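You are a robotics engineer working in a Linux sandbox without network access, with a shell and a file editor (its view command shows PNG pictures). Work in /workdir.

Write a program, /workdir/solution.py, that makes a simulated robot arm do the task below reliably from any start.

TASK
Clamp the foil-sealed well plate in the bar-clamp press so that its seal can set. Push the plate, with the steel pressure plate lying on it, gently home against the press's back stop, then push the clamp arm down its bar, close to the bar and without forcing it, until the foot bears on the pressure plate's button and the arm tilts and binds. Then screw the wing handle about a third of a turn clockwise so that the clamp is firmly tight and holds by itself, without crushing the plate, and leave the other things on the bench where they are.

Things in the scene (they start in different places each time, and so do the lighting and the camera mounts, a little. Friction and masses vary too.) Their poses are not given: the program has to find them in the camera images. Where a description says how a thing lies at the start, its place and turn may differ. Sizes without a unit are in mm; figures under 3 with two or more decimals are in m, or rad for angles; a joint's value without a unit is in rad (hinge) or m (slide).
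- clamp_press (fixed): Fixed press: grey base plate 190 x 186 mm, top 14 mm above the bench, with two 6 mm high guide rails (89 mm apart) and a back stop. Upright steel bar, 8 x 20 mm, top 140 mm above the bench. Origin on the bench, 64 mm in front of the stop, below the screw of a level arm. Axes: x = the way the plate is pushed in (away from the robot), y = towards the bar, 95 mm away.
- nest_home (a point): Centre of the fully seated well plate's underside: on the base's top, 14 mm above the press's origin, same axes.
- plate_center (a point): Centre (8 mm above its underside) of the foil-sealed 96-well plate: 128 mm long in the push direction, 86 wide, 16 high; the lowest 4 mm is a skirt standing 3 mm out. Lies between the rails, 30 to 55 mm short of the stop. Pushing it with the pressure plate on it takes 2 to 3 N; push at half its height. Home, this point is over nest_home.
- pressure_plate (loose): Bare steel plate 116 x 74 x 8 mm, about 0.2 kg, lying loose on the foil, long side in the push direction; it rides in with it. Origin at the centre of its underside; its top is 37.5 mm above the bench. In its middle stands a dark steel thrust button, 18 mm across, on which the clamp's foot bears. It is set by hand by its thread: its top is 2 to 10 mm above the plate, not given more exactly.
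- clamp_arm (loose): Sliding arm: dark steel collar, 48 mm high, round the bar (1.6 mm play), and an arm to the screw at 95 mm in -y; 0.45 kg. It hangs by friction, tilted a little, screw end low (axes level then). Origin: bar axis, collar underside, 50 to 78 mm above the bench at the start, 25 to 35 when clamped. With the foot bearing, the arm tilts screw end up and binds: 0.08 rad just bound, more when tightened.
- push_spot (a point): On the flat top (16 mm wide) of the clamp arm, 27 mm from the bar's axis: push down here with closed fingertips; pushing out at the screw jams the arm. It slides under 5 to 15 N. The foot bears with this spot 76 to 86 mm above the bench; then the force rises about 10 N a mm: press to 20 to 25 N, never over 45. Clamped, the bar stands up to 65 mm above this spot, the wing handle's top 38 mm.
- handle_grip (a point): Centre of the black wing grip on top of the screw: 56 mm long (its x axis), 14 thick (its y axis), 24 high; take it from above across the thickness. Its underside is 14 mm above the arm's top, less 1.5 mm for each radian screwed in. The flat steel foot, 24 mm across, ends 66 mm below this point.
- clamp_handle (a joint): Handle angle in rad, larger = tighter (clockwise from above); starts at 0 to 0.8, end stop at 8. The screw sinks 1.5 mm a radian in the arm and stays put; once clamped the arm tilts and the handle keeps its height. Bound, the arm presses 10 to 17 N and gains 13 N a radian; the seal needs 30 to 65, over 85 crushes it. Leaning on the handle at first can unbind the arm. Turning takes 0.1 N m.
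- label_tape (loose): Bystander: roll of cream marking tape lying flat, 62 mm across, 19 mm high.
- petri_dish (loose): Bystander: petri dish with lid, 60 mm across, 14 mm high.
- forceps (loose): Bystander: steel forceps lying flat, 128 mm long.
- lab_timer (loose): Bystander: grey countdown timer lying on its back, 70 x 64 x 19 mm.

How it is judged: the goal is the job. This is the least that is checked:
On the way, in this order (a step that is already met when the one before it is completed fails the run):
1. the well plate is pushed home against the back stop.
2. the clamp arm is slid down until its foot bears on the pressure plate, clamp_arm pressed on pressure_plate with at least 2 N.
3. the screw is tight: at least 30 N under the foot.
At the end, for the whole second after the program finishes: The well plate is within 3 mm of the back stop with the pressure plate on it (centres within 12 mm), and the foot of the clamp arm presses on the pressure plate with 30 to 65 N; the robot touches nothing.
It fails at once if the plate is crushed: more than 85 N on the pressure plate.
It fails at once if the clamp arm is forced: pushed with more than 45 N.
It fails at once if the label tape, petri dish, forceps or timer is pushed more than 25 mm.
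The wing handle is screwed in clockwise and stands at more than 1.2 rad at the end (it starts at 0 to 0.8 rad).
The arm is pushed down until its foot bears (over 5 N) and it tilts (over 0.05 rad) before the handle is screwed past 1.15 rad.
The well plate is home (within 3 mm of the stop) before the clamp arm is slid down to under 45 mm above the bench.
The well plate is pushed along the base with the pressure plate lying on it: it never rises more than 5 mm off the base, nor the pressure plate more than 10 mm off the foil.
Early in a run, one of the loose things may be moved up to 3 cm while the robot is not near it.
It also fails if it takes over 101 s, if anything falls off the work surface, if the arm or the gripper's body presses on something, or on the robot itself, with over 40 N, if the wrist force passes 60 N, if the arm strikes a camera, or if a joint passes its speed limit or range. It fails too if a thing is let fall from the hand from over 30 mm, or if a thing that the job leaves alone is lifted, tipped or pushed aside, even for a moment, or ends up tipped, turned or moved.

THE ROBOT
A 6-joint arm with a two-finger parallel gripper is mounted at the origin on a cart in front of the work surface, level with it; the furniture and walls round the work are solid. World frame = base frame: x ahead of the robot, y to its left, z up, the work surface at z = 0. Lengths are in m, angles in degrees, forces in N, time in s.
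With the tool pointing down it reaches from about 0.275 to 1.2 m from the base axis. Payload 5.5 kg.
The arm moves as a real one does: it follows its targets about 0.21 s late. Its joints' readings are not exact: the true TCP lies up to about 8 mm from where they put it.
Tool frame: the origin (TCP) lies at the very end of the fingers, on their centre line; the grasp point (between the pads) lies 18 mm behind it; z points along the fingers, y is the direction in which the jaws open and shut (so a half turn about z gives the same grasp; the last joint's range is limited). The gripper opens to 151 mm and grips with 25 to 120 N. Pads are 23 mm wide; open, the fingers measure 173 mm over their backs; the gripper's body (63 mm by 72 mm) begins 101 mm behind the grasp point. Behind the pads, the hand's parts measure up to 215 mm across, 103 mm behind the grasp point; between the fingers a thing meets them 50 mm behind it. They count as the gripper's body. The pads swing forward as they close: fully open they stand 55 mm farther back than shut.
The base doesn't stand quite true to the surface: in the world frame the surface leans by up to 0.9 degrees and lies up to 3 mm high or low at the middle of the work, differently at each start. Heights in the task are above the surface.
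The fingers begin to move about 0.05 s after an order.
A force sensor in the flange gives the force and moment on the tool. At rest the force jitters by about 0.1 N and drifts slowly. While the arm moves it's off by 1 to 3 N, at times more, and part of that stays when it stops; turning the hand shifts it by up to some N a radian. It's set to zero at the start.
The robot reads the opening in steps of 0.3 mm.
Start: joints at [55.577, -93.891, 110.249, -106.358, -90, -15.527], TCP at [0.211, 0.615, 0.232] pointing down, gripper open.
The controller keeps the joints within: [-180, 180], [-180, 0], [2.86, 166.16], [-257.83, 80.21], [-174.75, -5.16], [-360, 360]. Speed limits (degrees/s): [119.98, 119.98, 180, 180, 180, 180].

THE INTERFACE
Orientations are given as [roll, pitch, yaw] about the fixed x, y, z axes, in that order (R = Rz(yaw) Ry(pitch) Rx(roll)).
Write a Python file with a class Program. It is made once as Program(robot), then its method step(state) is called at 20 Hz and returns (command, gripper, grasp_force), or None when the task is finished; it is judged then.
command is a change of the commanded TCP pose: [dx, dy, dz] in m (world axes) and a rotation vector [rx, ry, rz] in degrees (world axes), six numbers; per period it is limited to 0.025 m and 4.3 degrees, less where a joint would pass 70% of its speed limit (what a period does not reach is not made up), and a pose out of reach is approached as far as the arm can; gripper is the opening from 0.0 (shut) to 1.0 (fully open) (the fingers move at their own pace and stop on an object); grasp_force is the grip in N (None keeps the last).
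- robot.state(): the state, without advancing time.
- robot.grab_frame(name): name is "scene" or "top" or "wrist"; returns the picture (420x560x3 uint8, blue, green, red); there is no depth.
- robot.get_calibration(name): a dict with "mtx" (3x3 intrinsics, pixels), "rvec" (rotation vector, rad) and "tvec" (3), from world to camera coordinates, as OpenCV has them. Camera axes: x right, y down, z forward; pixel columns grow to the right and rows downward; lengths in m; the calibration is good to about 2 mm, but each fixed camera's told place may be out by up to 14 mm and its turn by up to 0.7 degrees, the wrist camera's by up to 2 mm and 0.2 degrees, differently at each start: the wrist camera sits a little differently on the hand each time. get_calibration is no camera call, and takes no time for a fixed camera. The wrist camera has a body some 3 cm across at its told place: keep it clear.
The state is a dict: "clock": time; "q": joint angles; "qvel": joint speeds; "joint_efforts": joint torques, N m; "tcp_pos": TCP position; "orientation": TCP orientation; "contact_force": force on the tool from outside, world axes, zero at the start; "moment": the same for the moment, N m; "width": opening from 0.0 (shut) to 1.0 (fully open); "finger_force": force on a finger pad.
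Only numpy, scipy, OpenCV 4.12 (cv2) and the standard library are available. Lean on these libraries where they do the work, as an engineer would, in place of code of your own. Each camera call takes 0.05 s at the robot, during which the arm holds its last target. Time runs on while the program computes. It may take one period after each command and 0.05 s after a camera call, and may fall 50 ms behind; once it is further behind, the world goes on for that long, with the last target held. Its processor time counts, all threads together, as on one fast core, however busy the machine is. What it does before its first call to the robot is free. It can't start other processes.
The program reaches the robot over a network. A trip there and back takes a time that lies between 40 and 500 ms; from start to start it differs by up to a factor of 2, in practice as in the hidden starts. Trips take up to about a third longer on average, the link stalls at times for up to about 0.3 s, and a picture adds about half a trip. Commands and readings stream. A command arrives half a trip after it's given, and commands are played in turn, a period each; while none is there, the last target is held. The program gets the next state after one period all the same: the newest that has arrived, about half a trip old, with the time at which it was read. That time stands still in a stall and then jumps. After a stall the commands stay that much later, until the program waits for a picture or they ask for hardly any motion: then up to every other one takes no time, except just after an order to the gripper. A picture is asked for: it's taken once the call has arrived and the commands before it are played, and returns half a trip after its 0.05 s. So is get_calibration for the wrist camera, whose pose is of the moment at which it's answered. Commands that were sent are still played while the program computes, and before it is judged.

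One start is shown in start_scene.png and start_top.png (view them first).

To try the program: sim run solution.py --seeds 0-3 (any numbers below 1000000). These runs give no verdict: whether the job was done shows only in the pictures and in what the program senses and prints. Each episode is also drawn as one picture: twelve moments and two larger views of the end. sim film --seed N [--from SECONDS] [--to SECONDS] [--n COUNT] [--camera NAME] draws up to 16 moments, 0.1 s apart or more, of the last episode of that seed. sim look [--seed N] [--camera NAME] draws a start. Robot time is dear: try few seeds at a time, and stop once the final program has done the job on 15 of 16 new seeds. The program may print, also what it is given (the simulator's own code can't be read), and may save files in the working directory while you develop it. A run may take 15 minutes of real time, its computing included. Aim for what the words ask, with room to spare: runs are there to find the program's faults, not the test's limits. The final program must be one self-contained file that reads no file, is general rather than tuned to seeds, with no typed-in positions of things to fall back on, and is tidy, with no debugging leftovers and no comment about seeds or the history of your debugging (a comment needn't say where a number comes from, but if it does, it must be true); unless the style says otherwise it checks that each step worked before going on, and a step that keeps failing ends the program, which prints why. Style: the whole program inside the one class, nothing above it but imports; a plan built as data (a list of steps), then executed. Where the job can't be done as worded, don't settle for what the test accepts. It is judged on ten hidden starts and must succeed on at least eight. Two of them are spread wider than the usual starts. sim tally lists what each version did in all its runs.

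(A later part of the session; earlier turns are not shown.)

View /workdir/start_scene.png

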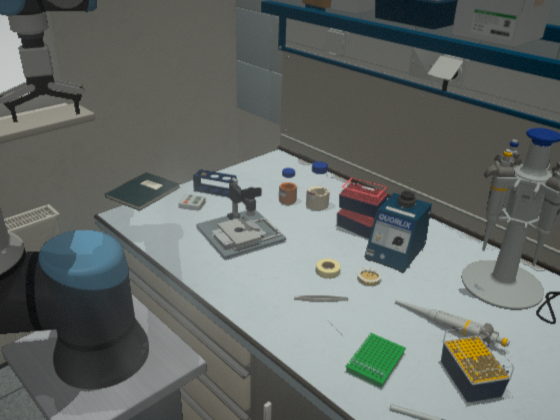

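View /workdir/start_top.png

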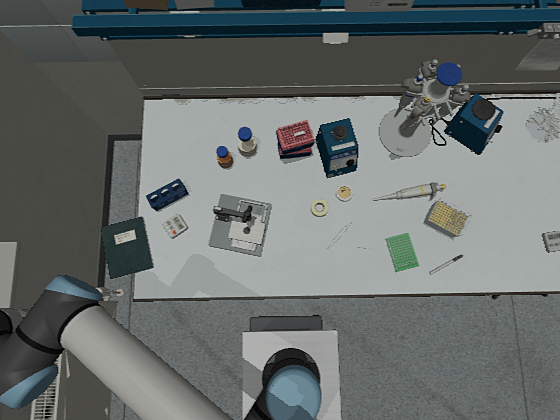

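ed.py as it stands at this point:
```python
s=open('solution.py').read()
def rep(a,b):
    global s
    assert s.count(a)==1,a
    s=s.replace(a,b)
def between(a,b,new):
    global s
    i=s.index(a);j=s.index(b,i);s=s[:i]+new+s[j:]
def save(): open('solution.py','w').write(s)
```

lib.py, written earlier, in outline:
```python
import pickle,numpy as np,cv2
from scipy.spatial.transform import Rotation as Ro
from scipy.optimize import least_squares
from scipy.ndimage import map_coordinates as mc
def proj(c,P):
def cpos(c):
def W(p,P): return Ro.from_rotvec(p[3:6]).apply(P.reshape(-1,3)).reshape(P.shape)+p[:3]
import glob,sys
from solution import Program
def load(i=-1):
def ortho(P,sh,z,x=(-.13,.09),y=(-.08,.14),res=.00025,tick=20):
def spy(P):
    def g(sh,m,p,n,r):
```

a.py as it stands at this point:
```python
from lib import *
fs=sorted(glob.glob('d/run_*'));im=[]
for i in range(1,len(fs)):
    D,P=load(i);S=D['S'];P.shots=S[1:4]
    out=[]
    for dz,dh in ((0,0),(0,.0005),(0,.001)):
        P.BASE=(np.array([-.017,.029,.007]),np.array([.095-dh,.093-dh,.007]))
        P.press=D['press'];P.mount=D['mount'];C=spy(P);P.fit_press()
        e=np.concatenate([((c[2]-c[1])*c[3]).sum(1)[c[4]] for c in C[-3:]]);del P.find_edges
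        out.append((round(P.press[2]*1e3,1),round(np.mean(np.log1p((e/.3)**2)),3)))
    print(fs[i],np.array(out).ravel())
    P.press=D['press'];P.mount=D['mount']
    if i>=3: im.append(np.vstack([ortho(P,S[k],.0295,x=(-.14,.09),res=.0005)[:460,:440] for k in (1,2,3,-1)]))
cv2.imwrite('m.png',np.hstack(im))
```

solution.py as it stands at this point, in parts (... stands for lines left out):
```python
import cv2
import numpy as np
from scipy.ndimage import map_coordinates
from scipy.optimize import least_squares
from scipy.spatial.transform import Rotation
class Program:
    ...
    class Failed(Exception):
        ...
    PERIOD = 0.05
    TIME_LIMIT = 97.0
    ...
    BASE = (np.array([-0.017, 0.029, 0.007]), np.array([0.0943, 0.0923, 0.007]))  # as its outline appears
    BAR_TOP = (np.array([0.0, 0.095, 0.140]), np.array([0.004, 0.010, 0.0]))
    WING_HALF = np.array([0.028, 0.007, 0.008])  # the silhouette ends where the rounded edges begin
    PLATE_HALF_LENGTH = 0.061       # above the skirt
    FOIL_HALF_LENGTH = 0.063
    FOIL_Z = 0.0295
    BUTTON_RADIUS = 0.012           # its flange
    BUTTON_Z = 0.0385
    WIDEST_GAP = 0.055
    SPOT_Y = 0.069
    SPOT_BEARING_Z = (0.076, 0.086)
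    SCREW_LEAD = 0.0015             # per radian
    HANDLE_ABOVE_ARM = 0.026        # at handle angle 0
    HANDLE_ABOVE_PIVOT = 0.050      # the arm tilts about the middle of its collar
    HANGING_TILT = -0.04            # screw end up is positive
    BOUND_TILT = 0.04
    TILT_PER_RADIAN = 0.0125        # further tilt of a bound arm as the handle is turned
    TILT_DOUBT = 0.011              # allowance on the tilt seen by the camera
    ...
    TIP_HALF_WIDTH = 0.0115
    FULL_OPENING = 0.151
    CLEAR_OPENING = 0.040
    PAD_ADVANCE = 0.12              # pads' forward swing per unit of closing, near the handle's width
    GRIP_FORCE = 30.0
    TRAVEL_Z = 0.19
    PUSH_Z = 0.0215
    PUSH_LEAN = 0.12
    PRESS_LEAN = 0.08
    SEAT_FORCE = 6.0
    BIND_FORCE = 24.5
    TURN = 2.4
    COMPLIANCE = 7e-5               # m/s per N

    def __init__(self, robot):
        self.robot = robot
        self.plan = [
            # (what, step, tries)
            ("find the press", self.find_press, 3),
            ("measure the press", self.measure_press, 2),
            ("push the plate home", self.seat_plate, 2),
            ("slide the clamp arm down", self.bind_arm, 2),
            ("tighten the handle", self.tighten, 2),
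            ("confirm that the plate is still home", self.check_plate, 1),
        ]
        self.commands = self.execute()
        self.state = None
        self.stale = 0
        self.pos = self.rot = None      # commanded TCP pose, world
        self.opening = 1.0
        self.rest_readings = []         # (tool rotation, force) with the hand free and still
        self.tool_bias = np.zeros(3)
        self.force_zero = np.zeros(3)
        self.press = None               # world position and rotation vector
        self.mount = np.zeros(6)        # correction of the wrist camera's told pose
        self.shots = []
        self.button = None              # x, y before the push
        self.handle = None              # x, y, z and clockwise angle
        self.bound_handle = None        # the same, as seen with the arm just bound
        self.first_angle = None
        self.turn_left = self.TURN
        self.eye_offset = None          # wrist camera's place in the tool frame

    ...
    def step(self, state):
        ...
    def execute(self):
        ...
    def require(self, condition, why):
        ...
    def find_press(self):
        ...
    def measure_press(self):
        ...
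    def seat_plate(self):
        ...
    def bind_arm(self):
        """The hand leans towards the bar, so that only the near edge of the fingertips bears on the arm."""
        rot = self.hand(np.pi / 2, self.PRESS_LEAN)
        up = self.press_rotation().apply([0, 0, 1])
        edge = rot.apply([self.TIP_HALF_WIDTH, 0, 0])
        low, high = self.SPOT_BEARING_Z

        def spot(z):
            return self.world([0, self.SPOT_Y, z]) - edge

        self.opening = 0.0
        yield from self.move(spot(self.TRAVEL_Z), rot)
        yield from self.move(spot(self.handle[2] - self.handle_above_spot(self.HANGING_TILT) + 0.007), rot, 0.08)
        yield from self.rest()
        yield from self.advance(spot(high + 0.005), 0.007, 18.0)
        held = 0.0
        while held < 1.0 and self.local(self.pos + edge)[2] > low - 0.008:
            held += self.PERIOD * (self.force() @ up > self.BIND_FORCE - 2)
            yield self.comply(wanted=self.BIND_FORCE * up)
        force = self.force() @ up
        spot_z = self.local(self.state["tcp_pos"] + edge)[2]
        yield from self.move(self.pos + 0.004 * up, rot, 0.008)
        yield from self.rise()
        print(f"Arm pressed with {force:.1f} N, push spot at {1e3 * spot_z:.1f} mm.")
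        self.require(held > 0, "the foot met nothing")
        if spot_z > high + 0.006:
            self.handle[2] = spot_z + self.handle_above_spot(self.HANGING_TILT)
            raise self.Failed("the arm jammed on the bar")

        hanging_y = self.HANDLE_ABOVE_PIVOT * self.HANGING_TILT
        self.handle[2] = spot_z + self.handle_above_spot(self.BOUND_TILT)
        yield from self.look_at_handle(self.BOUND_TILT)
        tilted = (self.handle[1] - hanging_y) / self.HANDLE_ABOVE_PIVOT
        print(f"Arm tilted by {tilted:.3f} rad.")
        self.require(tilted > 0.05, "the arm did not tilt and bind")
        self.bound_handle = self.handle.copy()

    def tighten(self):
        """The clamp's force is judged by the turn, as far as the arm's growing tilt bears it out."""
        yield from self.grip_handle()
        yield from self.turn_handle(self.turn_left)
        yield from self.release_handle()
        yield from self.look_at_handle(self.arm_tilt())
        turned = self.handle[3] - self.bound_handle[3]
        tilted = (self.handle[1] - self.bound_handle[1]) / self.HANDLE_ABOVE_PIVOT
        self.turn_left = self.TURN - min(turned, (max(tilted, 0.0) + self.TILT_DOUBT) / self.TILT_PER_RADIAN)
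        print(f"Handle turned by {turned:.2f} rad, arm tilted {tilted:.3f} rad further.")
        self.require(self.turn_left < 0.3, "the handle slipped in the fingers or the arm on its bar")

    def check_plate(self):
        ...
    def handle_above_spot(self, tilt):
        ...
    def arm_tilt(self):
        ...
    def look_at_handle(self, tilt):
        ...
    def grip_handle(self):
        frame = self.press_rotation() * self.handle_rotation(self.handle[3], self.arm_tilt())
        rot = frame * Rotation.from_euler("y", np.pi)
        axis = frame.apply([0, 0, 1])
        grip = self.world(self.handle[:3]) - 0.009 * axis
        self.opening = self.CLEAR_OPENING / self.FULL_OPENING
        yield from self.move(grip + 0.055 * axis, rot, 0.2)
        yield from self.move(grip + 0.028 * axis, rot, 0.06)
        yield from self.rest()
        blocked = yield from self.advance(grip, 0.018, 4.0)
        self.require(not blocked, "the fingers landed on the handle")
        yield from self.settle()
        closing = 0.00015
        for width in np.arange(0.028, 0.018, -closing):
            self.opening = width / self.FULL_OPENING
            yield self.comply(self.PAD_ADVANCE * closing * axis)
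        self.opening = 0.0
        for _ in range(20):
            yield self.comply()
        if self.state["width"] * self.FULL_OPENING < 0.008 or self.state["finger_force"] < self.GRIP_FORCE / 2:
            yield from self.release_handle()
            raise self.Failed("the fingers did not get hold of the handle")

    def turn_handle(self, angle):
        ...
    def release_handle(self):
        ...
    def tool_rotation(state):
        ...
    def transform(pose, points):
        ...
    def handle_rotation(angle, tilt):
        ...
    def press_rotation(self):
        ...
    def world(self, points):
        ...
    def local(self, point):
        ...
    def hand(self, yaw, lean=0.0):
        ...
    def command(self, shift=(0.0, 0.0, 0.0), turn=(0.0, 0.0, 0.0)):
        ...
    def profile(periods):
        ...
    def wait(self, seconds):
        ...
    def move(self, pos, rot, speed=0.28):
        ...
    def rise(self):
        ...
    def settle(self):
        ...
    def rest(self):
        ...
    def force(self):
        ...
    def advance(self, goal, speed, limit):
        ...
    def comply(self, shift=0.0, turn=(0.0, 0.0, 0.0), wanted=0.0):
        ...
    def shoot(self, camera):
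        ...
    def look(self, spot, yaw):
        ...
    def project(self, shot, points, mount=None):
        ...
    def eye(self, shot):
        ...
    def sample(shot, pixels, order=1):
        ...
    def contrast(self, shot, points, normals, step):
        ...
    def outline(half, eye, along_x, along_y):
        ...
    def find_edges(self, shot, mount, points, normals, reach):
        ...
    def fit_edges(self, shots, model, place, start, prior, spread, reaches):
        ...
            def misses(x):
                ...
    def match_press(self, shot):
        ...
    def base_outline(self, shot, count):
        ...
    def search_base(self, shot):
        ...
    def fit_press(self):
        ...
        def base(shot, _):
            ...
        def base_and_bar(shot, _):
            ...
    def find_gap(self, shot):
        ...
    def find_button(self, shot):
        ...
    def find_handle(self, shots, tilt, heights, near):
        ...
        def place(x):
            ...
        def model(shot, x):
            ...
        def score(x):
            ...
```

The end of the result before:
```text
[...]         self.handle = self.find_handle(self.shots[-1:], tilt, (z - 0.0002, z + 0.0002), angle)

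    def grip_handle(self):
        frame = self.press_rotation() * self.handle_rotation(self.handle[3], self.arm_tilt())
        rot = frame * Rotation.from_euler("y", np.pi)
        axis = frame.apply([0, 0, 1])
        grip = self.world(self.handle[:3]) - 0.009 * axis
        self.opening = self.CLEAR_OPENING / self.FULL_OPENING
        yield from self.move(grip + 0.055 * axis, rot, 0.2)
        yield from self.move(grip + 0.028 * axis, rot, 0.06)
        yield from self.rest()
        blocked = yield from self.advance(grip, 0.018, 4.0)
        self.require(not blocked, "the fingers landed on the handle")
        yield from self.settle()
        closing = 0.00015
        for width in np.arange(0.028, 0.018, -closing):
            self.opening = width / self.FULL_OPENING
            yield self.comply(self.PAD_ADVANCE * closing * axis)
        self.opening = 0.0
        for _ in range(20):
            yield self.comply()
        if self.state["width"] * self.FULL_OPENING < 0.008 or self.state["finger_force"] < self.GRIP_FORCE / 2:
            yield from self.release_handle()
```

```bash
cd /workdir; sed -i 's/0.007, 18.0)/0.007, 20.0)/; s/advance(grip, 0.018, 4.0)/advance(grip, 0.018, 6.0)/' solution.py; sed -n '260,$p' solution.py; sim run solution.py --seeds 100-105
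```

```text
            yield from self.release_handle()
            raise self.Failed("the fingers did not get hold of the handle")

    def turn_handle(self, angle):
        """Turns about the screw's axis, which leans towards the bar as the arm is loaded."""
        press = self.press_rotation()
        for share in self.profile(int(20 + 50 * abs(angle))):
            for _ in range(10):
                if np.linalg.norm(self.force()) > 10:
                    yield self.comply()
            tilt = share * angle * self.TILT_PER_RADIAN
            shift = press.apply([0, tilt * (self.HANDLE_ABOVE_PIVOT - 0.009), 0])
            yield self.comply(shift, self.rot.apply([0, 0, share * angle]) + press.apply([-tilt, 0, 0]))
        for _ in range(12):
            yield self.comply()
        self.handle[3] += angle

    def release_handle(self):
        self.opening = self.CLEAR_OPENING / self.FULL_OPENING
        for _ in range(40):
            yield self.command()
            if self.state["width"] > 0.9 * self.opening:
                break
        yield from self.move(self.pos - self.rot.apply([0, 0, 0.05]), self.rot, 0.1)

    # ---------------------------------------------------------------- frames

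    @staticmethod
    def tool_rotation(state):
        return Rotation.from_euler("xyz", state["orientation"], degrees=True)

    @staticmethod
    def transform(pose, points):
        return np.asarray(points) @ cv2.Rodrigues(pose[3:])[0].T + pose[:3]

    @staticmethod
    def handle_rotation(angle, tilt):
        return Rotation.from_euler("zx", [-angle, -tilt])

    def press_rotation(self):
        return Rotation.from_rotvec(self.press[3:])

    def world(self, points):
        return self.transform(self.press, points)

    def local(self, point):
        return self.press_rotation().inv().apply(point - self.press[:3])

    def hand(self, yaw, lean=0.0):
        """World rotation of the hand pointing down, its top leaning towards its camera's side."""
        return self.press_rotation() * Rotation.from_euler("xyz", [np.pi, lean, yaw])

    # ---------------------------------------------------------------- motion and force

    def command(self, shift=(0.0, 0.0, 0.0), turn=(0.0, 0.0, 0.0)):
        self.pos = self.pos + shift
        self.rot = Rotation.from_rotvec(turn) * self.rot
        return np.r_[shift, np.degrees(turn)]

    @staticmethod
    def profile(periods):
        """Shares of a motion, one for each period, with a smooth start and end."""
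        u = np.linspace(0, 1, periods + 1)
        return np.diff(u * u * (3 - 2 * u))

    def wait(self, seconds):
        for _ in range(round(seconds / self.PERIOD)):
            yield self.command()

    def move(self, pos, rot, speed=0.28):
        shift, turn = pos - self.pos, (rot * self.rot.inv()).as_rotvec()
        seconds = 1.5 * max(np.linalg.norm(shift) / speed, np.linalg.norm(turn) / 1.2, 0.3)
        for share in self.profile(int(np.ceil(seconds / self.PERIOD))):
            yield self.command(share * shift, share * turn)

    def rise(self):
        """Straight up to the height at which the hand clears the press."""
        yield from self.move(np.r_[self.pos[:2], max(self.pos[2], self.TRAVEL_Z)], self.rot, 0.2)

    def settle(self):
        for _ in range(70):
            yield self.command()
            off = np.linalg.norm(self.state["tcp_pos"] - self.pos)
            if off < 2e-4 and (self.tool_rotation(self.state) * self.rot.inv()).magnitude() < 1e-3:
                return
        self.pos, self.rot = np.array(self.state["tcp_pos"]), self.tool_rotation(self.state)
        raise self.Failed("the hand did not reach its place")

    def rest(self):
        """Comes to rest touching nothing and zeroes the force, part of whose bias turns with the hand."""
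        yield from self.settle()
        readings = []
        for _ in range(5):
            yield self.command()
            readings.append(self.state["contact_force"])
        reading = np.mean(readings[1:], axis=0)
        self.rest_readings.append((self.rot.as_matrix(), reading))
        design = np.vstack([np.c_[rot, np.eye(3)] for rot, _ in self.rest_readings])
        forces = np.concatenate([force for _, force in self.rest_readings])
        self.tool_bias = np.linalg.lstsq(design, forces, rcond=0.02)[0][:3]
        self.force_zero = reading - self.rot.apply(self.tool_bias)

    def force(self):
        return self.state["contact_force"] - self.tool_rotation(self.state).apply(self.tool_bias) - self.force_zero

    def advance(self, goal, speed, limit):
        """Moves straight to a world point, waiting while readings are stale; True if `limit` N stopped it."""
        direction = (goal - self.pos) / np.linalg.norm(goal - self.pos)
        while (left := (goal - self.pos) @ direction) > 1e-6:
            if -self.force() @ direction > limit:
                return True
            yield self.command(min(left, speed * self.PERIOD) * (self.stale < 2) * direction)
        return False

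    def comply(self, shift=0.0, turn=(0.0, 0.0, 0.0), wanted=0.0):
        """A command that also gives way until the force on the hand is the wanted one."""
        excess = self.force() - wanted
        give = self.COMPLIANCE * (excess - np.clip(excess, -0.5, 0.5)) * (self.stale < 2)
        return self.command(shift + np.clip(give, -0.002, 0.002) * self.PERIOD, turn)

    # ---------------------------------------------------------------- pictures

    def shoot(self, camera):
        grey = self.robot.grab_frame(camera).astype(np.float32).mean(axis=2)
        told = self.robot.get_calibration(camera)
        return {"grey": cv2.GaussianBlur(grey, (0, 0), 0.6), "mtx": np.array(told["mtx"]),
                "pose": np.r_[np.ravel(told["tvec"]), np.ravel(told["rvec"])]}

    def look(self, spot, yaw):
        """Takes a picture with the wrist camera straight above a spot."""
        if self.eye_offset is None:
            yield from self.settle()
            told = self.robot.get_calibration("wrist")
            eye = -Rotation.from_rotvec(np.ravel(told["rvec"])).inv().apply(np.ravel(told["tvec"]))
            self.eye_offset = self.rot.inv().apply(eye - self.pos)
        rot = self.hand(yaw)
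        yield from self.move(self.world([*spot, self.TRAVEL_Z]) - rot.apply(self.eye_offset * [1, 1, 0]), rot)
        yield from self.rest()
        self.shots.append(self.shoot("wrist"))

    def project(self, shot, points, mount=None):
        seen = self.transform(self.mount if mount is None else mount, self.transform(shot["pose"], points))
        return (seen @ shot["mtx"].T)[..., :2] / seen[..., 2:]

    def eye(self, shot):
        """World position of the camera that took a shot."""
        return -Rotation.from_rotvec(shot["pose"][3:]).inv().apply(shot["pose"][:3])

    @staticmethod
    def sample(shot, pixels, order=1):
        return map_coordinates(shot["grey"], [pixels[..., 1], pixels[..., 0]], order=order, mode="nearest")

    def contrast(self, shot, points, normals, step):
        """Log ratio of the brightness just ahead of world points to that just behind them."""
        ahead, behind = (self.sample(shot, self.project(shot, points + s * normals)) for s in (step, -step))
        return np.log((ahead + 6) / (behind + 6))

    @staticmethod
    def outline(half, eye, along_x, along_y):
        """Points and outward normals on the silhouette of an upright box about the origin.

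        `along_x` and `along_y` are the places of the points on the sides that run that way.
        """
        points, normals = [], []
        for axis, places in ((1, along_x), (0, along_y)):
            for sign in (1, -1):
                side = np.zeros((len(places), 3))
                side[:, axis] = sign * half[axis]
                side[:, 1 - axis] = places
                side[:, 2] = -half[2] if sign * eye[axis] > half[axis] else half[2]
                points.append(side)
                normals.append(np.tile(sign * np.eye(3)[axis], (len(places), 1)))
        return np.vstack(points), np.vstack(normals)

    def find_edges(self, shot, mount, points, normals, reach):
        """Finds the strongest rise in brightness within `reach` pixels along each world normal.

        Returns the edges' pixels, their normals in the picture and which of them were found.
        """
        pixels = self.project(shot, points, mount)
        along = self.project(shot, points + 1e-3 * np.cross(normals, [0, 0, 1]), mount) - pixels
        across = along[:, ::-1] * [1, -1] / np.linalg.norm(along, axis=1, keepdims=True)
        outward = self.project(shot, points + 1e-3 * normals, mount) - pixels
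        across *= np.sign((across * outward).sum(axis=1, keepdims=True))
        offsets = np.arange(-reach - 0.7, reach + 0.71, 0.1)
        profiles = self.sample(shot, pixels[:, None] + offsets[:, None] * across[:, None], order=3)
        rise = profiles[:, 14:] - profiles[:, :-14]
        best = rise.argmax(axis=1)
        inside = ((pixels > 3) & (pixels < np.array(shot["grey"].shape[::-1]) - 4)).all(axis=1)
        found = inside & (rise.max(axis=1) > 4) & (best > 0) & (best < rise.shape[1] - 1)
        return pixels + offsets[best + 7, None] * across, across, found

    def fit_edges(self, shots, model, place, start, prior, spread, reaches):
        """Fits parameters to edges in several shots; also returns the share of edges that agree.

        model(shot, x) gives the model's points and normals; place(x) its world pose and the mount.
        """
        x = start
        for reach in reaches:
            seen = []
            pose, mount = place(x)
            for shot in shots:
                points, normals = model(shot, x)
                turned = Rotation.from_rotvec(pose[3:]).apply(normals)
                pixels, across, found = self.find_edges(shot, mount, self.transform(pose, points), turned, reach)
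                seen.append((shot, points[found], pixels[found], across[found], len(points)))

            def misses(x):
                pose, mount = place(x)
                return np.concatenate([
                    ((self.project(shot, self.transform(pose, points), mount) - pixels) * across).sum(axis=1)
                    for shot, points, pixels, across, _ in seen])

            for _ in range(3):
                weights = 1 / np.hypot(0.2 * reach, misses(x)) / 2
                x = least_squares(lambda x: np.r_[weights * misses(x), (x - prior) / spread], x,
                                  x_scale=spread, max_nfev=2).x
        return x, np.sum(np.abs(misses(x)) < 0.8) / sum(entry[-1] for entry in seen)

    # ---------------------------------------------------------------- finding things

    def match_press(self, shot):
        """Rough pose of the press: templates of its base and of its arm, each matched at its own height."""
        cell = 0.003
        grid = np.stack(np.meshgrid(np.arange(0.2, 1.0, cell), np.arange(-0.6, 0.7, cell), indexing="ij"), -1)
        layers = [  # height, background, (x from, x to, y from, y to, brightness)...
            (0.014, 1.0, [(-0.112, 0.078, -0.064, 0.122, 0.7), (-0.10, 0.0, -0.045, 0.045, 0.95),
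                          (-0.05, -0.035, -0.008, 0.008, 0.5), (-0.012, 0.035, 0.0, 0.12, 0.5)]),
            (0.110, 1.0, [(-0.010, 0.010, 0.0, 0.11, 0.3), (-0.022, 0.022, -0.012, 0.012, 0.1)])]
        views = [self.sample(shot, self.project(shot, np.dstack([grid, np.full(grid.shape[:2], z)])))
                 for z, _, _ in layers]
        span = cell * np.arange(-52, 53)
        patch = np.stack(np.meshgrid(span, span, [0.0], indexing="ij"), -1)[:, :, 0]
        best = (None, -1.0)
        for yaw in np.radians(np.arange(-48, 49, 4)):
            x, y, _ = np.moveaxis(self.transform(np.r_[0, 0, 0, 0, 0, -yaw], patch), -1, 0)
            x, y = x + self.BASE[0][0], y + self.BASE[0][1]
            score = 0.0
            for view, (_, background, boxes), crop in zip(views, layers, (8, 22)):
                template = np.full(x.shape, background, np.float32)
                for x0, x1, y0, y1, brightness in boxes:
                    template[(x > x0) & (x < x1) & (y > y0) & (y < y1)] = brightness
                inner = (slice(crop, -crop),) * 2
                score = score + cv2.matchTemplate(view[inner], template[inner], cv2.TM_CCOEFF_NORMED) / 2
            i, j = np.unravel_index(score.argmax(), score.shape)
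            if score[i, j] > best[1]:
                origin = grid[i + 52, j + 52] - Rotation.from_euler("z", yaw).apply(self.BASE[0])[:2]
                best = (np.r_[origin, 0, 0, 0, yaw], score[i, j])
        return best

    def base_outline(self, shot, count):
        centre, half = self.BASE
        places = np.linspace(-0.085, 0.085, count)
        points, normals = self.outline(half, self.local(self.eye(shot)) - centre, places, places)
        return points + centre, normals

    def search_base(self, shot):
        """The pose near the rough one at which the base's outline stands out most."""
        points, normals = self.base_outline(shot, 12)
        span = np.arange(-0.042, 0.043, 0.003)
        shifts = np.stack(np.meshgrid(span, span, [0.0]), -1).reshape(-1, 1, 3)
        best = (None, -1.0)
        for yaw in np.radians(np.arange(-8, 9, 2)):
            pose = self.press + [0, 0, 0, 0, 0, yaw]
            turned = Rotation.from_rotvec(pose[3:]).apply(normals)
            rise = self.contrast(shot, self.transform(pose, points) + shifts, turned, 0.003)
            score = np.clip(rise, -0.1, 0.15).mean(axis=1)
            if score.max() > best[1]:
                best = (pose + np.r_[shifts[score.argmax(), 0], 0, 0, 0], score.max())
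        return best[0]

    def fit_press(self):
        """Refines the press's pose and the camera's mount on the base and the bar's top in all shots."""
        def base(shot, _):
            return self.base_outline(shot, 30)

        def base_and_bar(shot, _):
            centre, half = self.BAR_TOP
            top, outward = self.outline(half, centre, np.linspace(-0.002, 0.002, 6), np.linspace(-0.008, 0.008, 10))
            points, normals = self.base_outline(shot, 30)
            return np.vstack([points, top + centre]), np.vstack([normals, -outward])

        prior = np.r_[self.press[:2], 0, 0, 0, self.press[5], np.zeros(6)]
        spread = np.r_[0.05, 0.05, 0.01, 0.008, 0.008, 0.1, [0.0012] * 3, [0.002] * 3]
        x = np.r_[self.press, self.mount]
        for model, reaches in ((base, (6, 3)), (base_and_bar, (3, 1.5))):
            x, share = self.fit_edges(self.shots, model, lambda x: (x[:6], x[6:]), x, prior, spread, reaches)
        self.require(share > 0.45, "the press's outline does not fit the pictures")
        self.press, self.mount = x[:6], x[6:]

    def find_gap(self, shot):
        """The distance from the back stop of a nearly seated plate, from the two bright ends of its foil."""
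        gaps = np.arange(-0.004, 0.018, 0.00025)
        score = np.zeros(len(gaps))
        for end in (-1, 1):
            points = np.stack(np.meshgrid(end * self.FOIL_HALF_LENGTH - gaps, np.linspace(-0.036, 0.036, 25),
                                          [self.FOIL_Z], indexing="ij"), -1)[:, :, 0]
            inward = self.press_rotation().apply([-end, 0, 0])
            score += np.clip(self.contrast(shot, self.world(points), inward, 0.001), -0.2, 0.2).mean(axis=1)
        return gaps[score.argmax()]

    def find_button(self, shot):
        """The x and y at which a dark disc stands out nearly all round."""
        angles = np.linspace(0, 2 * np.pi, 24, endpoint=False)
        ring = np.c_[np.cos(angles), np.sin(angles), 0 * angles]
        centres = np.stack(np.meshgrid(np.arange(-0.09, 0.0, 0.001), np.arange(-0.035, 0.035, 0.001),
                                       [self.BUTTON_Z]), -1).reshape(-1, 1, 3)
        rise = self.contrast(shot, self.world(centres + self.BUTTON_RADIUS * ring),
                             self.press_rotation().apply(ring), 0.0012)
        return centres[np.quantile(rise, 0.15, axis=1).argmax(), 0, :2]

    def find_handle(self, shots, tilt, heights, near):
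        """The black wing's centre and its clockwise angle within a quarter turn of `near`."""
        def place(x):
            rot = self.press_rotation() * self.handle_rotation(x[3], tilt)
            return np.r_[self.world(x[:3]), rot.as_rotvec()], self.mount

        def model(shot, x):
            eye = self.handle_rotation(x[3], tilt).inv().apply(self.local(self.eye(shot)) - x[:3])
            wings = np.linspace(0.014, 0.022, 6)
            return self.outline(self.WING_HALF, eye, np.r_[-wings, wings], np.linspace(-0.002, 0.002, 5))

        def score(x):
            pose, total = place(x)[0], 0.0
            for shot in shots:
                points, normals = model(shot, x)
                rise = self.contrast(shot, self.transform(pose, points),
                                     Rotation.from_rotvec(pose[3:]).apply(normals), 0.003)
                total += np.minimum(rise, 1.0).mean()
            return total

        rough = max((np.r_[0, self.HANDLE_ABOVE_PIVOT * tilt, z, angle]
                     for z in np.arange(*heights, 0.006) for angle in near + np.arange(-1.5, 1.6, 0.1)), key=score)
        spread = np.array([0.005, 0.005, (heights[1] - heights[0]) / 2, 0.2])
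        x, share = self.fit_edges(shots, model, place, rough, rough, spread, (5, 3, 2))
        self.require(share > 0.5, "the handle's outline does not fit the pictures")
        return x
seed 100: ran (74.08 s, 0.77 s of it while the program computed)
  peaks (forces smoothed over 0.04 s; joint_speed as a share of its limit): {'wrist_N': 22.71, 'joint_speed': 0.48}
  printed:
    Press near [0.526 0.187], match 0.64.
    Button at x -31, y 1 mm; handle 134 mm high at 0.80 rad.
    Plate stopped with 10.1 N, 0.4 mm from home by touch and -1.7 mm by sight.
    Arm pressed with 23.1 N, push spot at 81.4 mm.
    Arm tilted by 0.099 rad.
    Handle turned by 2.36 rad, arm tilted 0.027 rad further.
    Clamped plate 0.0 mm from home.
    Done after 72.6 s.
seed 101: ran (78.44 s, 0.7 s of it while the program computed)
  peaks (forces smoothed over 0.04 s; joint_speed as a share of its limit): {'wrist_N': 22.76, 'joint_speed': 0.45}
  printed:
    Press near [0.6   0.116], match 0.72.
    Button at x -49, y 1 mm; handle 145 mm high at 0.63 rad.
    Plate stopped with 10.3 N, 1.3 mm from home by touch and -4.0 mm by sight.
    Arm pressed with 22.9 N, push spot at 78.6 mm.
    Arm tilted by 0.085 rad.
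    Handle turned by 2.36 rad, arm tilted 0.030 rad further.
    Clamped plate 0.8 mm from home.
    Done after 77.0 s.
seed 102: ran (78.11 s, 0.78 s of it while the program computed)
  peaks (forces smoothed over 0.04 s; joint_speed as a share of its limit): {'wrist_N': 22.86, 'joint_speed': 0.46}
  printed:
    Press near [0.599 0.156], match 0.63.
    Button at x -37, y 1 mm; handle 143 mm high at 0.73 rad.
    Plate stopped with 11.0 N, 0.9 mm from home by touch and -2.0 mm by sight.
    Arm pressed with 22.7 N, push spot at 79.7 mm.
    Arm tilted by 0.086 rad.
    Handle turned by 2.36 rad, arm tilted 0.028 rad further.
    Clamped plate 0.5 mm from home.
    Done after 76.6 s.
seed 103: ran (77.89 s, 0.88 s of it while the program computed)
  peaks (forces smoothed over 0.04 s; joint_speed as a share of its limit): {'wrist_N': 23.19, 'joint_speed': 0.41}
  printed:
    Press near [0.568 0.194], match 0.71.
    Button at x -35, y 0 mm; handle 129 mm high at 0.20 rad.
    Plate stopped with 10.8 N, 1.0 mm from home by touch and -0.7 mm by sight.
    Arm pressed with 22.7 N, push spot at 76.9 mm.
    Arm tilted by 0.091 rad.
    Handle turned by 2.37 rad, arm tilted 0.030 rad further.
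    Clamped plate 0.5 mm from home.
    Done after 76.4 s.
seed 104: ran (75.61 s, 0.74 s of it while the program computed)
  peaks (forces smoothed over 0.04 s; joint_speed as a share of its limit): {'wrist_N': 22.64, 'joint_speed': 0.44}
  printed:
    Press near [0.522 0.095], match 0.73.
    Button at x -45, y 0 mm; handle 127 mm high at 0.30 rad.
    Plate stopped with 10.8 N, 0.8 mm from home by touch and -0.7 mm by sight.
    Arm pressed with 22.8 N, push spot at 78.1 mm.
    Arm tilted by 0.090 rad.
    Handle turned by 2.36 rad, arm tilted 0.029 rad further.
    Clamped plate -0.5 mm from home.
    Done after 74.2 s.
seed 105: ran (76.23 s, 0.66 s of it while the program computed)
  peaks (forces smoothed over 0.04 s; joint_speed as a share of its limit): {'wrist_N': 23.01, 'joint_speed': 0.43}
  printed:
    Press near [0.61  0.085], match 0.71.
    Button at x -44, y 0 mm; handle 130 mm high at 0.38 rad.
    Plate stopped with 11.4 N, 1.1 mm from home by touch and -0.5 mm by sight.
    Arm pressed with 22.7 N, push spot at 79.5 mm.
    Arm tilted by 0.089 rad.
    Handle turned by 2.37 rad, arm tilted 0.029 rad further.
    Clamped plate 0.3 mm from home.
    Done after 74.8 s.
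seed 100 drawn, picture: /workdir/pics/film_15_100.png
seed 101 drawn, picture: /workdir/pics/film_15_101.png
seed 102 drawn, picture: /workdir/pics/film_15_102.png
seed 103 drawn, picture: /workdir/pics/film_15_103.png
seed 104 drawn, picture: /workdir/pics/film_15_104.png
seed 105 drawn, picture: /workdir/pics/film_15_105.png
6 run
```

```bash
cd /workdir; python3 - <<'E'
from ed import *
between("    def find_gap(","    def find_button",'''    def find_gap(self, shot):
        """The distance from the back stop of a nearly seated plate, from the near end of its bright foil."""
        gaps = np.arange(-0.004, 0.018, 0.00025)
        points = np.stack(np.meshgrid(-self.FOIL_HALF_LENGTH - gaps, np.linspace(-0.036, 0.036, 25),
                                      [self.FOIL_Z], indexing="ij"), -1)[:, :, 0]
        rise = self.contrast(shot, self.world(points), self.press_rotation().apply([1, 0, 0]), 0.001)
        return gaps[np.quantile(rise, 0.3, axis=1).argmax()]

''')
rep('''        yield from self.grip_handle()
        yield from self.turn_handle(self.turn_left)
        yield from self.release_handle()
''','''        if self.turn_left >= self.TURN_TOLERANCE:
            yield from self.grip_handle()
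            yield from self.turn_handle(self.turn_left)
            self.turn_left = 0.0
            yield from self.release_handle()
''')
rep("self.require(self.turn_left < 0.3,","self.require(self.turn_left < self.TURN_TOLERANCE,")
rep("    TURN = 2.4\n","    TURN = 2.4\n    TURN_TOLERANCE = 0.3\n")
rep('''        layers = [  # height, background, (x from, x to, y from, y to, brightness)...
            (0.014, 1.0, [(-0.112, 0.078, -0.064, 0.122, 0.7), (-0.10, 0.0, -0.045, 0.045, 0.95),
                          (-0.05, -0.035, -0.008, 0.008, 0.5), (-0.012, 0.035, 0.0, 0.12, 0.5)]),
            (0.110, 1.0, [(-0.010,''','''        layers = [  # height, cells cropped, patches (x from, x to, y from, y to, brightness against the bench)
            (0.014, 8, [(-0.112, 0.078, -0.064, 0.122, 0.7), (-0.10, 0.0, -0.045, 0.045, 0.95),
                        (-0.05, -0.035, -0.008, 0.008, 0.5), (-0.012, 0.035, 0.0, 0.12, 0.5)]),
            (0.110, 22, [(-0.010,''')
rep("for view, (_, background, boxes), crop in zip(views, layers, (8, 22)):","for view, (_, crop, boxes) in zip(views, layers):")
rep("np.full(x.shape, background, np.float32)","np.ones(x.shape, np.float32)")
rep("        self.first_angle = None\n","        self.first_angle = None         # the handle's angle at the start\n")
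save()
E
cat > a.py <<'E'
from lib import *
rng=np.random.default_rng(0)
for i in range(1,len(glob.glob('d/run_*'))):
    D,P=load(i);S=D['S'];P.shots=S[1:3];P.fit_press();ref=P.press.copy()
    print(i,'gap',P.find_gap(S[3])*1e3,P.find_gap(S[-1])*1e3,'top',P.match_press(S[0])[1],end=' ')
    err=[]
    for k in range(5):
        P.mount=np.zeros(6);P.press=np.r_[ref[:2]+rng.uniform(-.033,.033,2),0,0,0,ref[5]+rng.uniform(-.11,.11)]
        P.press=P.search_base(S[1]);P.shots=S[1:2];P.fit_press();P.shots=S[1:3];P.fit_press();err.append(abs(P.press-ref))
    print(np.max(err,0)*1e3)
E
python3 a.py
```

View /workdir/pics/film_15_101.png

```text
1 gap -0.24999999999999675 0.7500000000000041 top 0.7186006 [0.0064 0.0011 0.0072 0.0245 0.0605 0.0466]
2 gap -0.7499999999999972 -0.24999999999999675 top 0.7004689 [0.006  0.0038 0.011  0.0421 0.1055 0.042 ]
3 gap 0.5000000000000039 -0.24999999999999675 top 0.70995986 [0.0045 0.002  0.0093 0.0186 0.0438 0.0449]
4 gap -0.499999999999997 0.25000000000000366 top 0.7353897 [0.0063 0.0017 0.0102 0.1186 0.0979 0.0403]
5 gap -0.24999999999999675 0.25000000000000366 top 0.69738007 [0.0057 0.0049 0.0192 0.0724 0.0368 0.0787]
6 gap 0.25000000000000366 3.469446951953614e-15 top 0.72918165 [0.0011 0.0045 0.0108 0.0487 0.0268 0.0246]
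```

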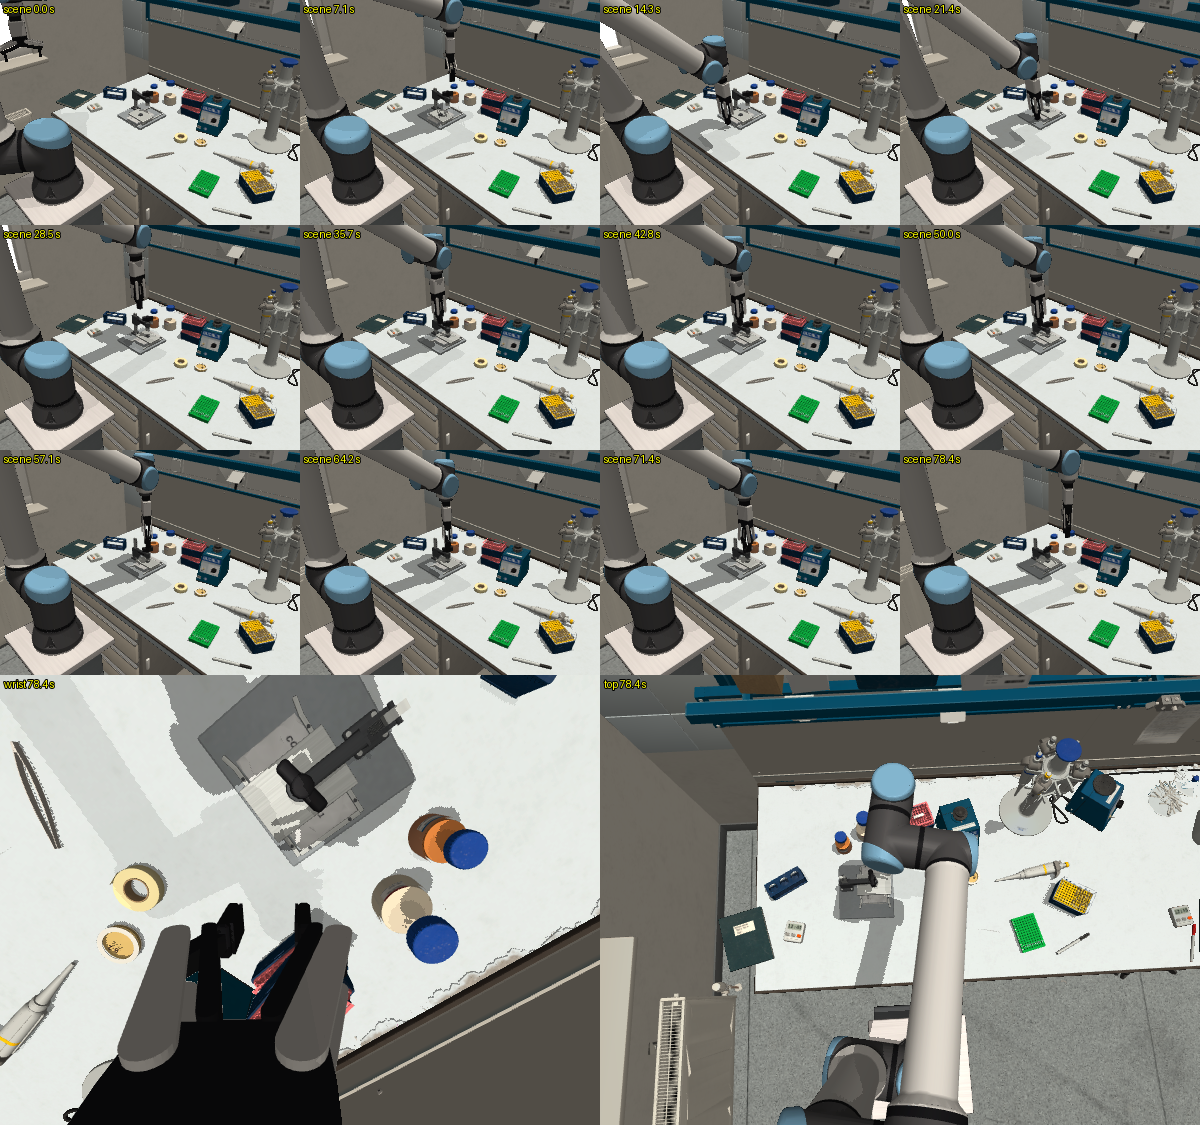

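```bash
cd /workdir; sim run solution.py --seeds 200-207 | grep -v drawn
```

```text
seed 200: ran (76.13 s, 0.8 s of it while the program computed)
  peaks (forces smoothed over 0.04 s; joint_speed as a share of its limit): {'wrist_N': 23.03, 'joint_speed': 0.42}
  printed:
    Press near [0.569 0.171], match 0.73.
    Button at x -40, y 0 mm; handle 132 mm high at 0.12 rad.
    Plate stopped with 10.2 N, 0.9 mm from home by touch and 0.5 mm by sight.
    Arm pressed with 22.9 N, push spot at 82.1 mm.
    Arm tilted by 0.087 rad.
    Handle turned by 2.37 rad, arm tilted 0.028 rad further.
    Clamped plate 14.8 mm from home.
    Try 1 to confirm that the plate is still home failed: the plate has left the stop.
    Stopped: could not confirm that the plate is still home.
seed 201: ran (81.93 s, 0.79 s of it while the program computed)
  peaks (forces smoothed over 0.04 s; joint_speed as a share of its limit): {'wrist_N': 22.85, 'joint_speed': 0.41}
  printed:
    Press near [0.53  0.091], match 0.71.
    Button at x -39, y 1 mm; handle 139 mm high at 0.08 rad.
    Plate stopped with 11.8 N, 0.8 mm from home by touch and 0.8 mm by sight.
    Arm pressed with 22.9 N, push spot at 78.2 mm.
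    Arm tilted by 0.093 rad.
    Handle turned by 2.36 rad, arm tilted 0.028 rad further.
    Clamped plate 17.8 mm from home.
    Try 1 to confirm that the plate is still home failed: the plate has left the stop.
    Stopped: could not confirm that the plate is still home.
seed 202: stopped at 41.02 s: the force at the wrist passed 60 N (41.02 s, 0.78 s of it while the program computed)
  peaks (forces smoothed over 0.04 s; joint_speed as a share of its limit): {'wrist_N': 60.03, 'joint_speed': 0.39}
  printed:
    Press near [ 0.578 -0.017], match 0.70.
    Button at x -47, y 1 mm; handle 134 mm high at 0.13 rad.
    Plate stopped with 11.1 N, 0.8 mm from home by touch and -0.2 mm by sight.
    Arm pressed with 37.0 N, push spot at 108.7 mm.
    Try 1 to slide the clamp arm down failed: the arm jammed on the bar.
seed 203: ran (78.34 s, 0.76 s of it while the program computed)
  peaks (forces smoothed over 0.04 s; joint_speed as a share of its limit): {'wrist_N': 23.07, 'joint_speed': 0.43}
  printed:
    Press near [0.599 0.126], match 0.53.
    Button at x -46, y 1 mm; handle 126 mm high at 0.39 rad.
    Plate stopped with 11.4 N, 1.5 mm from home by touch and 0.8 mm by sight.
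    Arm pressed with 22.9 N, push spot at 78.3 mm.
    Arm tilted by 0.097 rad.
    Handle turned by 2.36 rad, arm tilted 0.033 rad further.
    Clamped plate 0.0 mm from home.
    Done after 76.8 s.
seed 204: ran (73.22 s, 0.69 s of it while the program computed)
  peaks (forces smoothed over 0.04 s; joint_speed as a share of its limit): {'wrist_N': 22.93, 'joint_speed': 0.45}
  printed:
    Press near [0.512 0.144], match 0.60.
    Button at x -52, y 0 mm; handle 124 mm high at 0.43 rad.
    Plate stopped with 10.2 N, 1.2 mm from home by touch and 0.5 mm by sight.
    Arm pressed with 22.7 N, push spot at 80.8 mm.
    Arm tilted by 0.092 rad.
    Handle turned by 2.36 rad, arm tilted 0.029 rad further.
    Clamped plate 0.5 mm from home.
    Done after 71.8 s.
seed 205: ran (78.48 s, 0.78 s of it while the program computed)
  peaks (forces smoothed over 0.04 s; joint_speed as a share of its limit): {'wrist_N': 23.3, 'joint_speed': 0.44}
  printed:
    Press near [0.524 0.024], match 0.62.
    Button at x -44, y 0 mm; handle 142 mm high at 0.36 rad.
    Plate stopped with 11.1 N, 0.8 mm from home by touch and 0.5 mm by sight.
    Arm pressed with 23.2 N, push spot at 81.0 mm.
    Arm tilted by 0.091 rad.
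    Handle turned by 2.36 rad, arm tilted 0.030 rad further.
    Clamped plate 0.5 mm from home.
    Done after 77.0 s.
seed 206: ran (79.92 s, 0.69 s of it while the program computed)
  peaks (forces smoothed over 0.04 s; joint_speed as a share of its limit): {'wrist_N': 23.09, 'joint_speed': 0.46}
  printed:
    Press near [0.535 0.001], match 0.66.
    Button at x -35, y -1 mm; handle 150 mm high at 0.66 rad.
    Plate stopped with 10.7 N, 2.6 mm from home by touch and -0.5 mm by sight.
    Arm pressed with 23.0 N, push spot at 77.5 mm.
    Arm tilted by 0.029 rad.
    Try 1 to slide the clamp arm down failed: the arm did not tilt and bind.
    Arm pressed with 23.0 N, push spot at 77.5 mm.
    Arm tilted by 0.029 rad.
    Try 2 to slide the clamp arm down failed: the arm did not tilt and bind.
    Stopped: could not slide the clamp arm down.
seed 207: ran (75.33 s, 0.68 s of it while the program computed)
  peaks (forces smoothed over 0.04 s; joint_speed as a share of its limit): {'wrist_N': 22.99, 'joint_speed': 0.4}
  printed:
    Press near [ 0.596 -0.011], match 0.67.
    Button at x -37, y 0 mm; handle 119 mm high at -0.01 rad.
    Plate stopped with 11.6 N, 0.9 mm from home by touch and -0.5 mm by sight.
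    Arm pressed with 22.8 N, push spot at 81.0 mm.
    Arm tilted by 0.074 rad.
    Handle turned by 2.35 rad, arm tilted 0.032 rad further.
    Clamped plate -0.5 mm from home.
    Done after 73.9 s.
8 run
```

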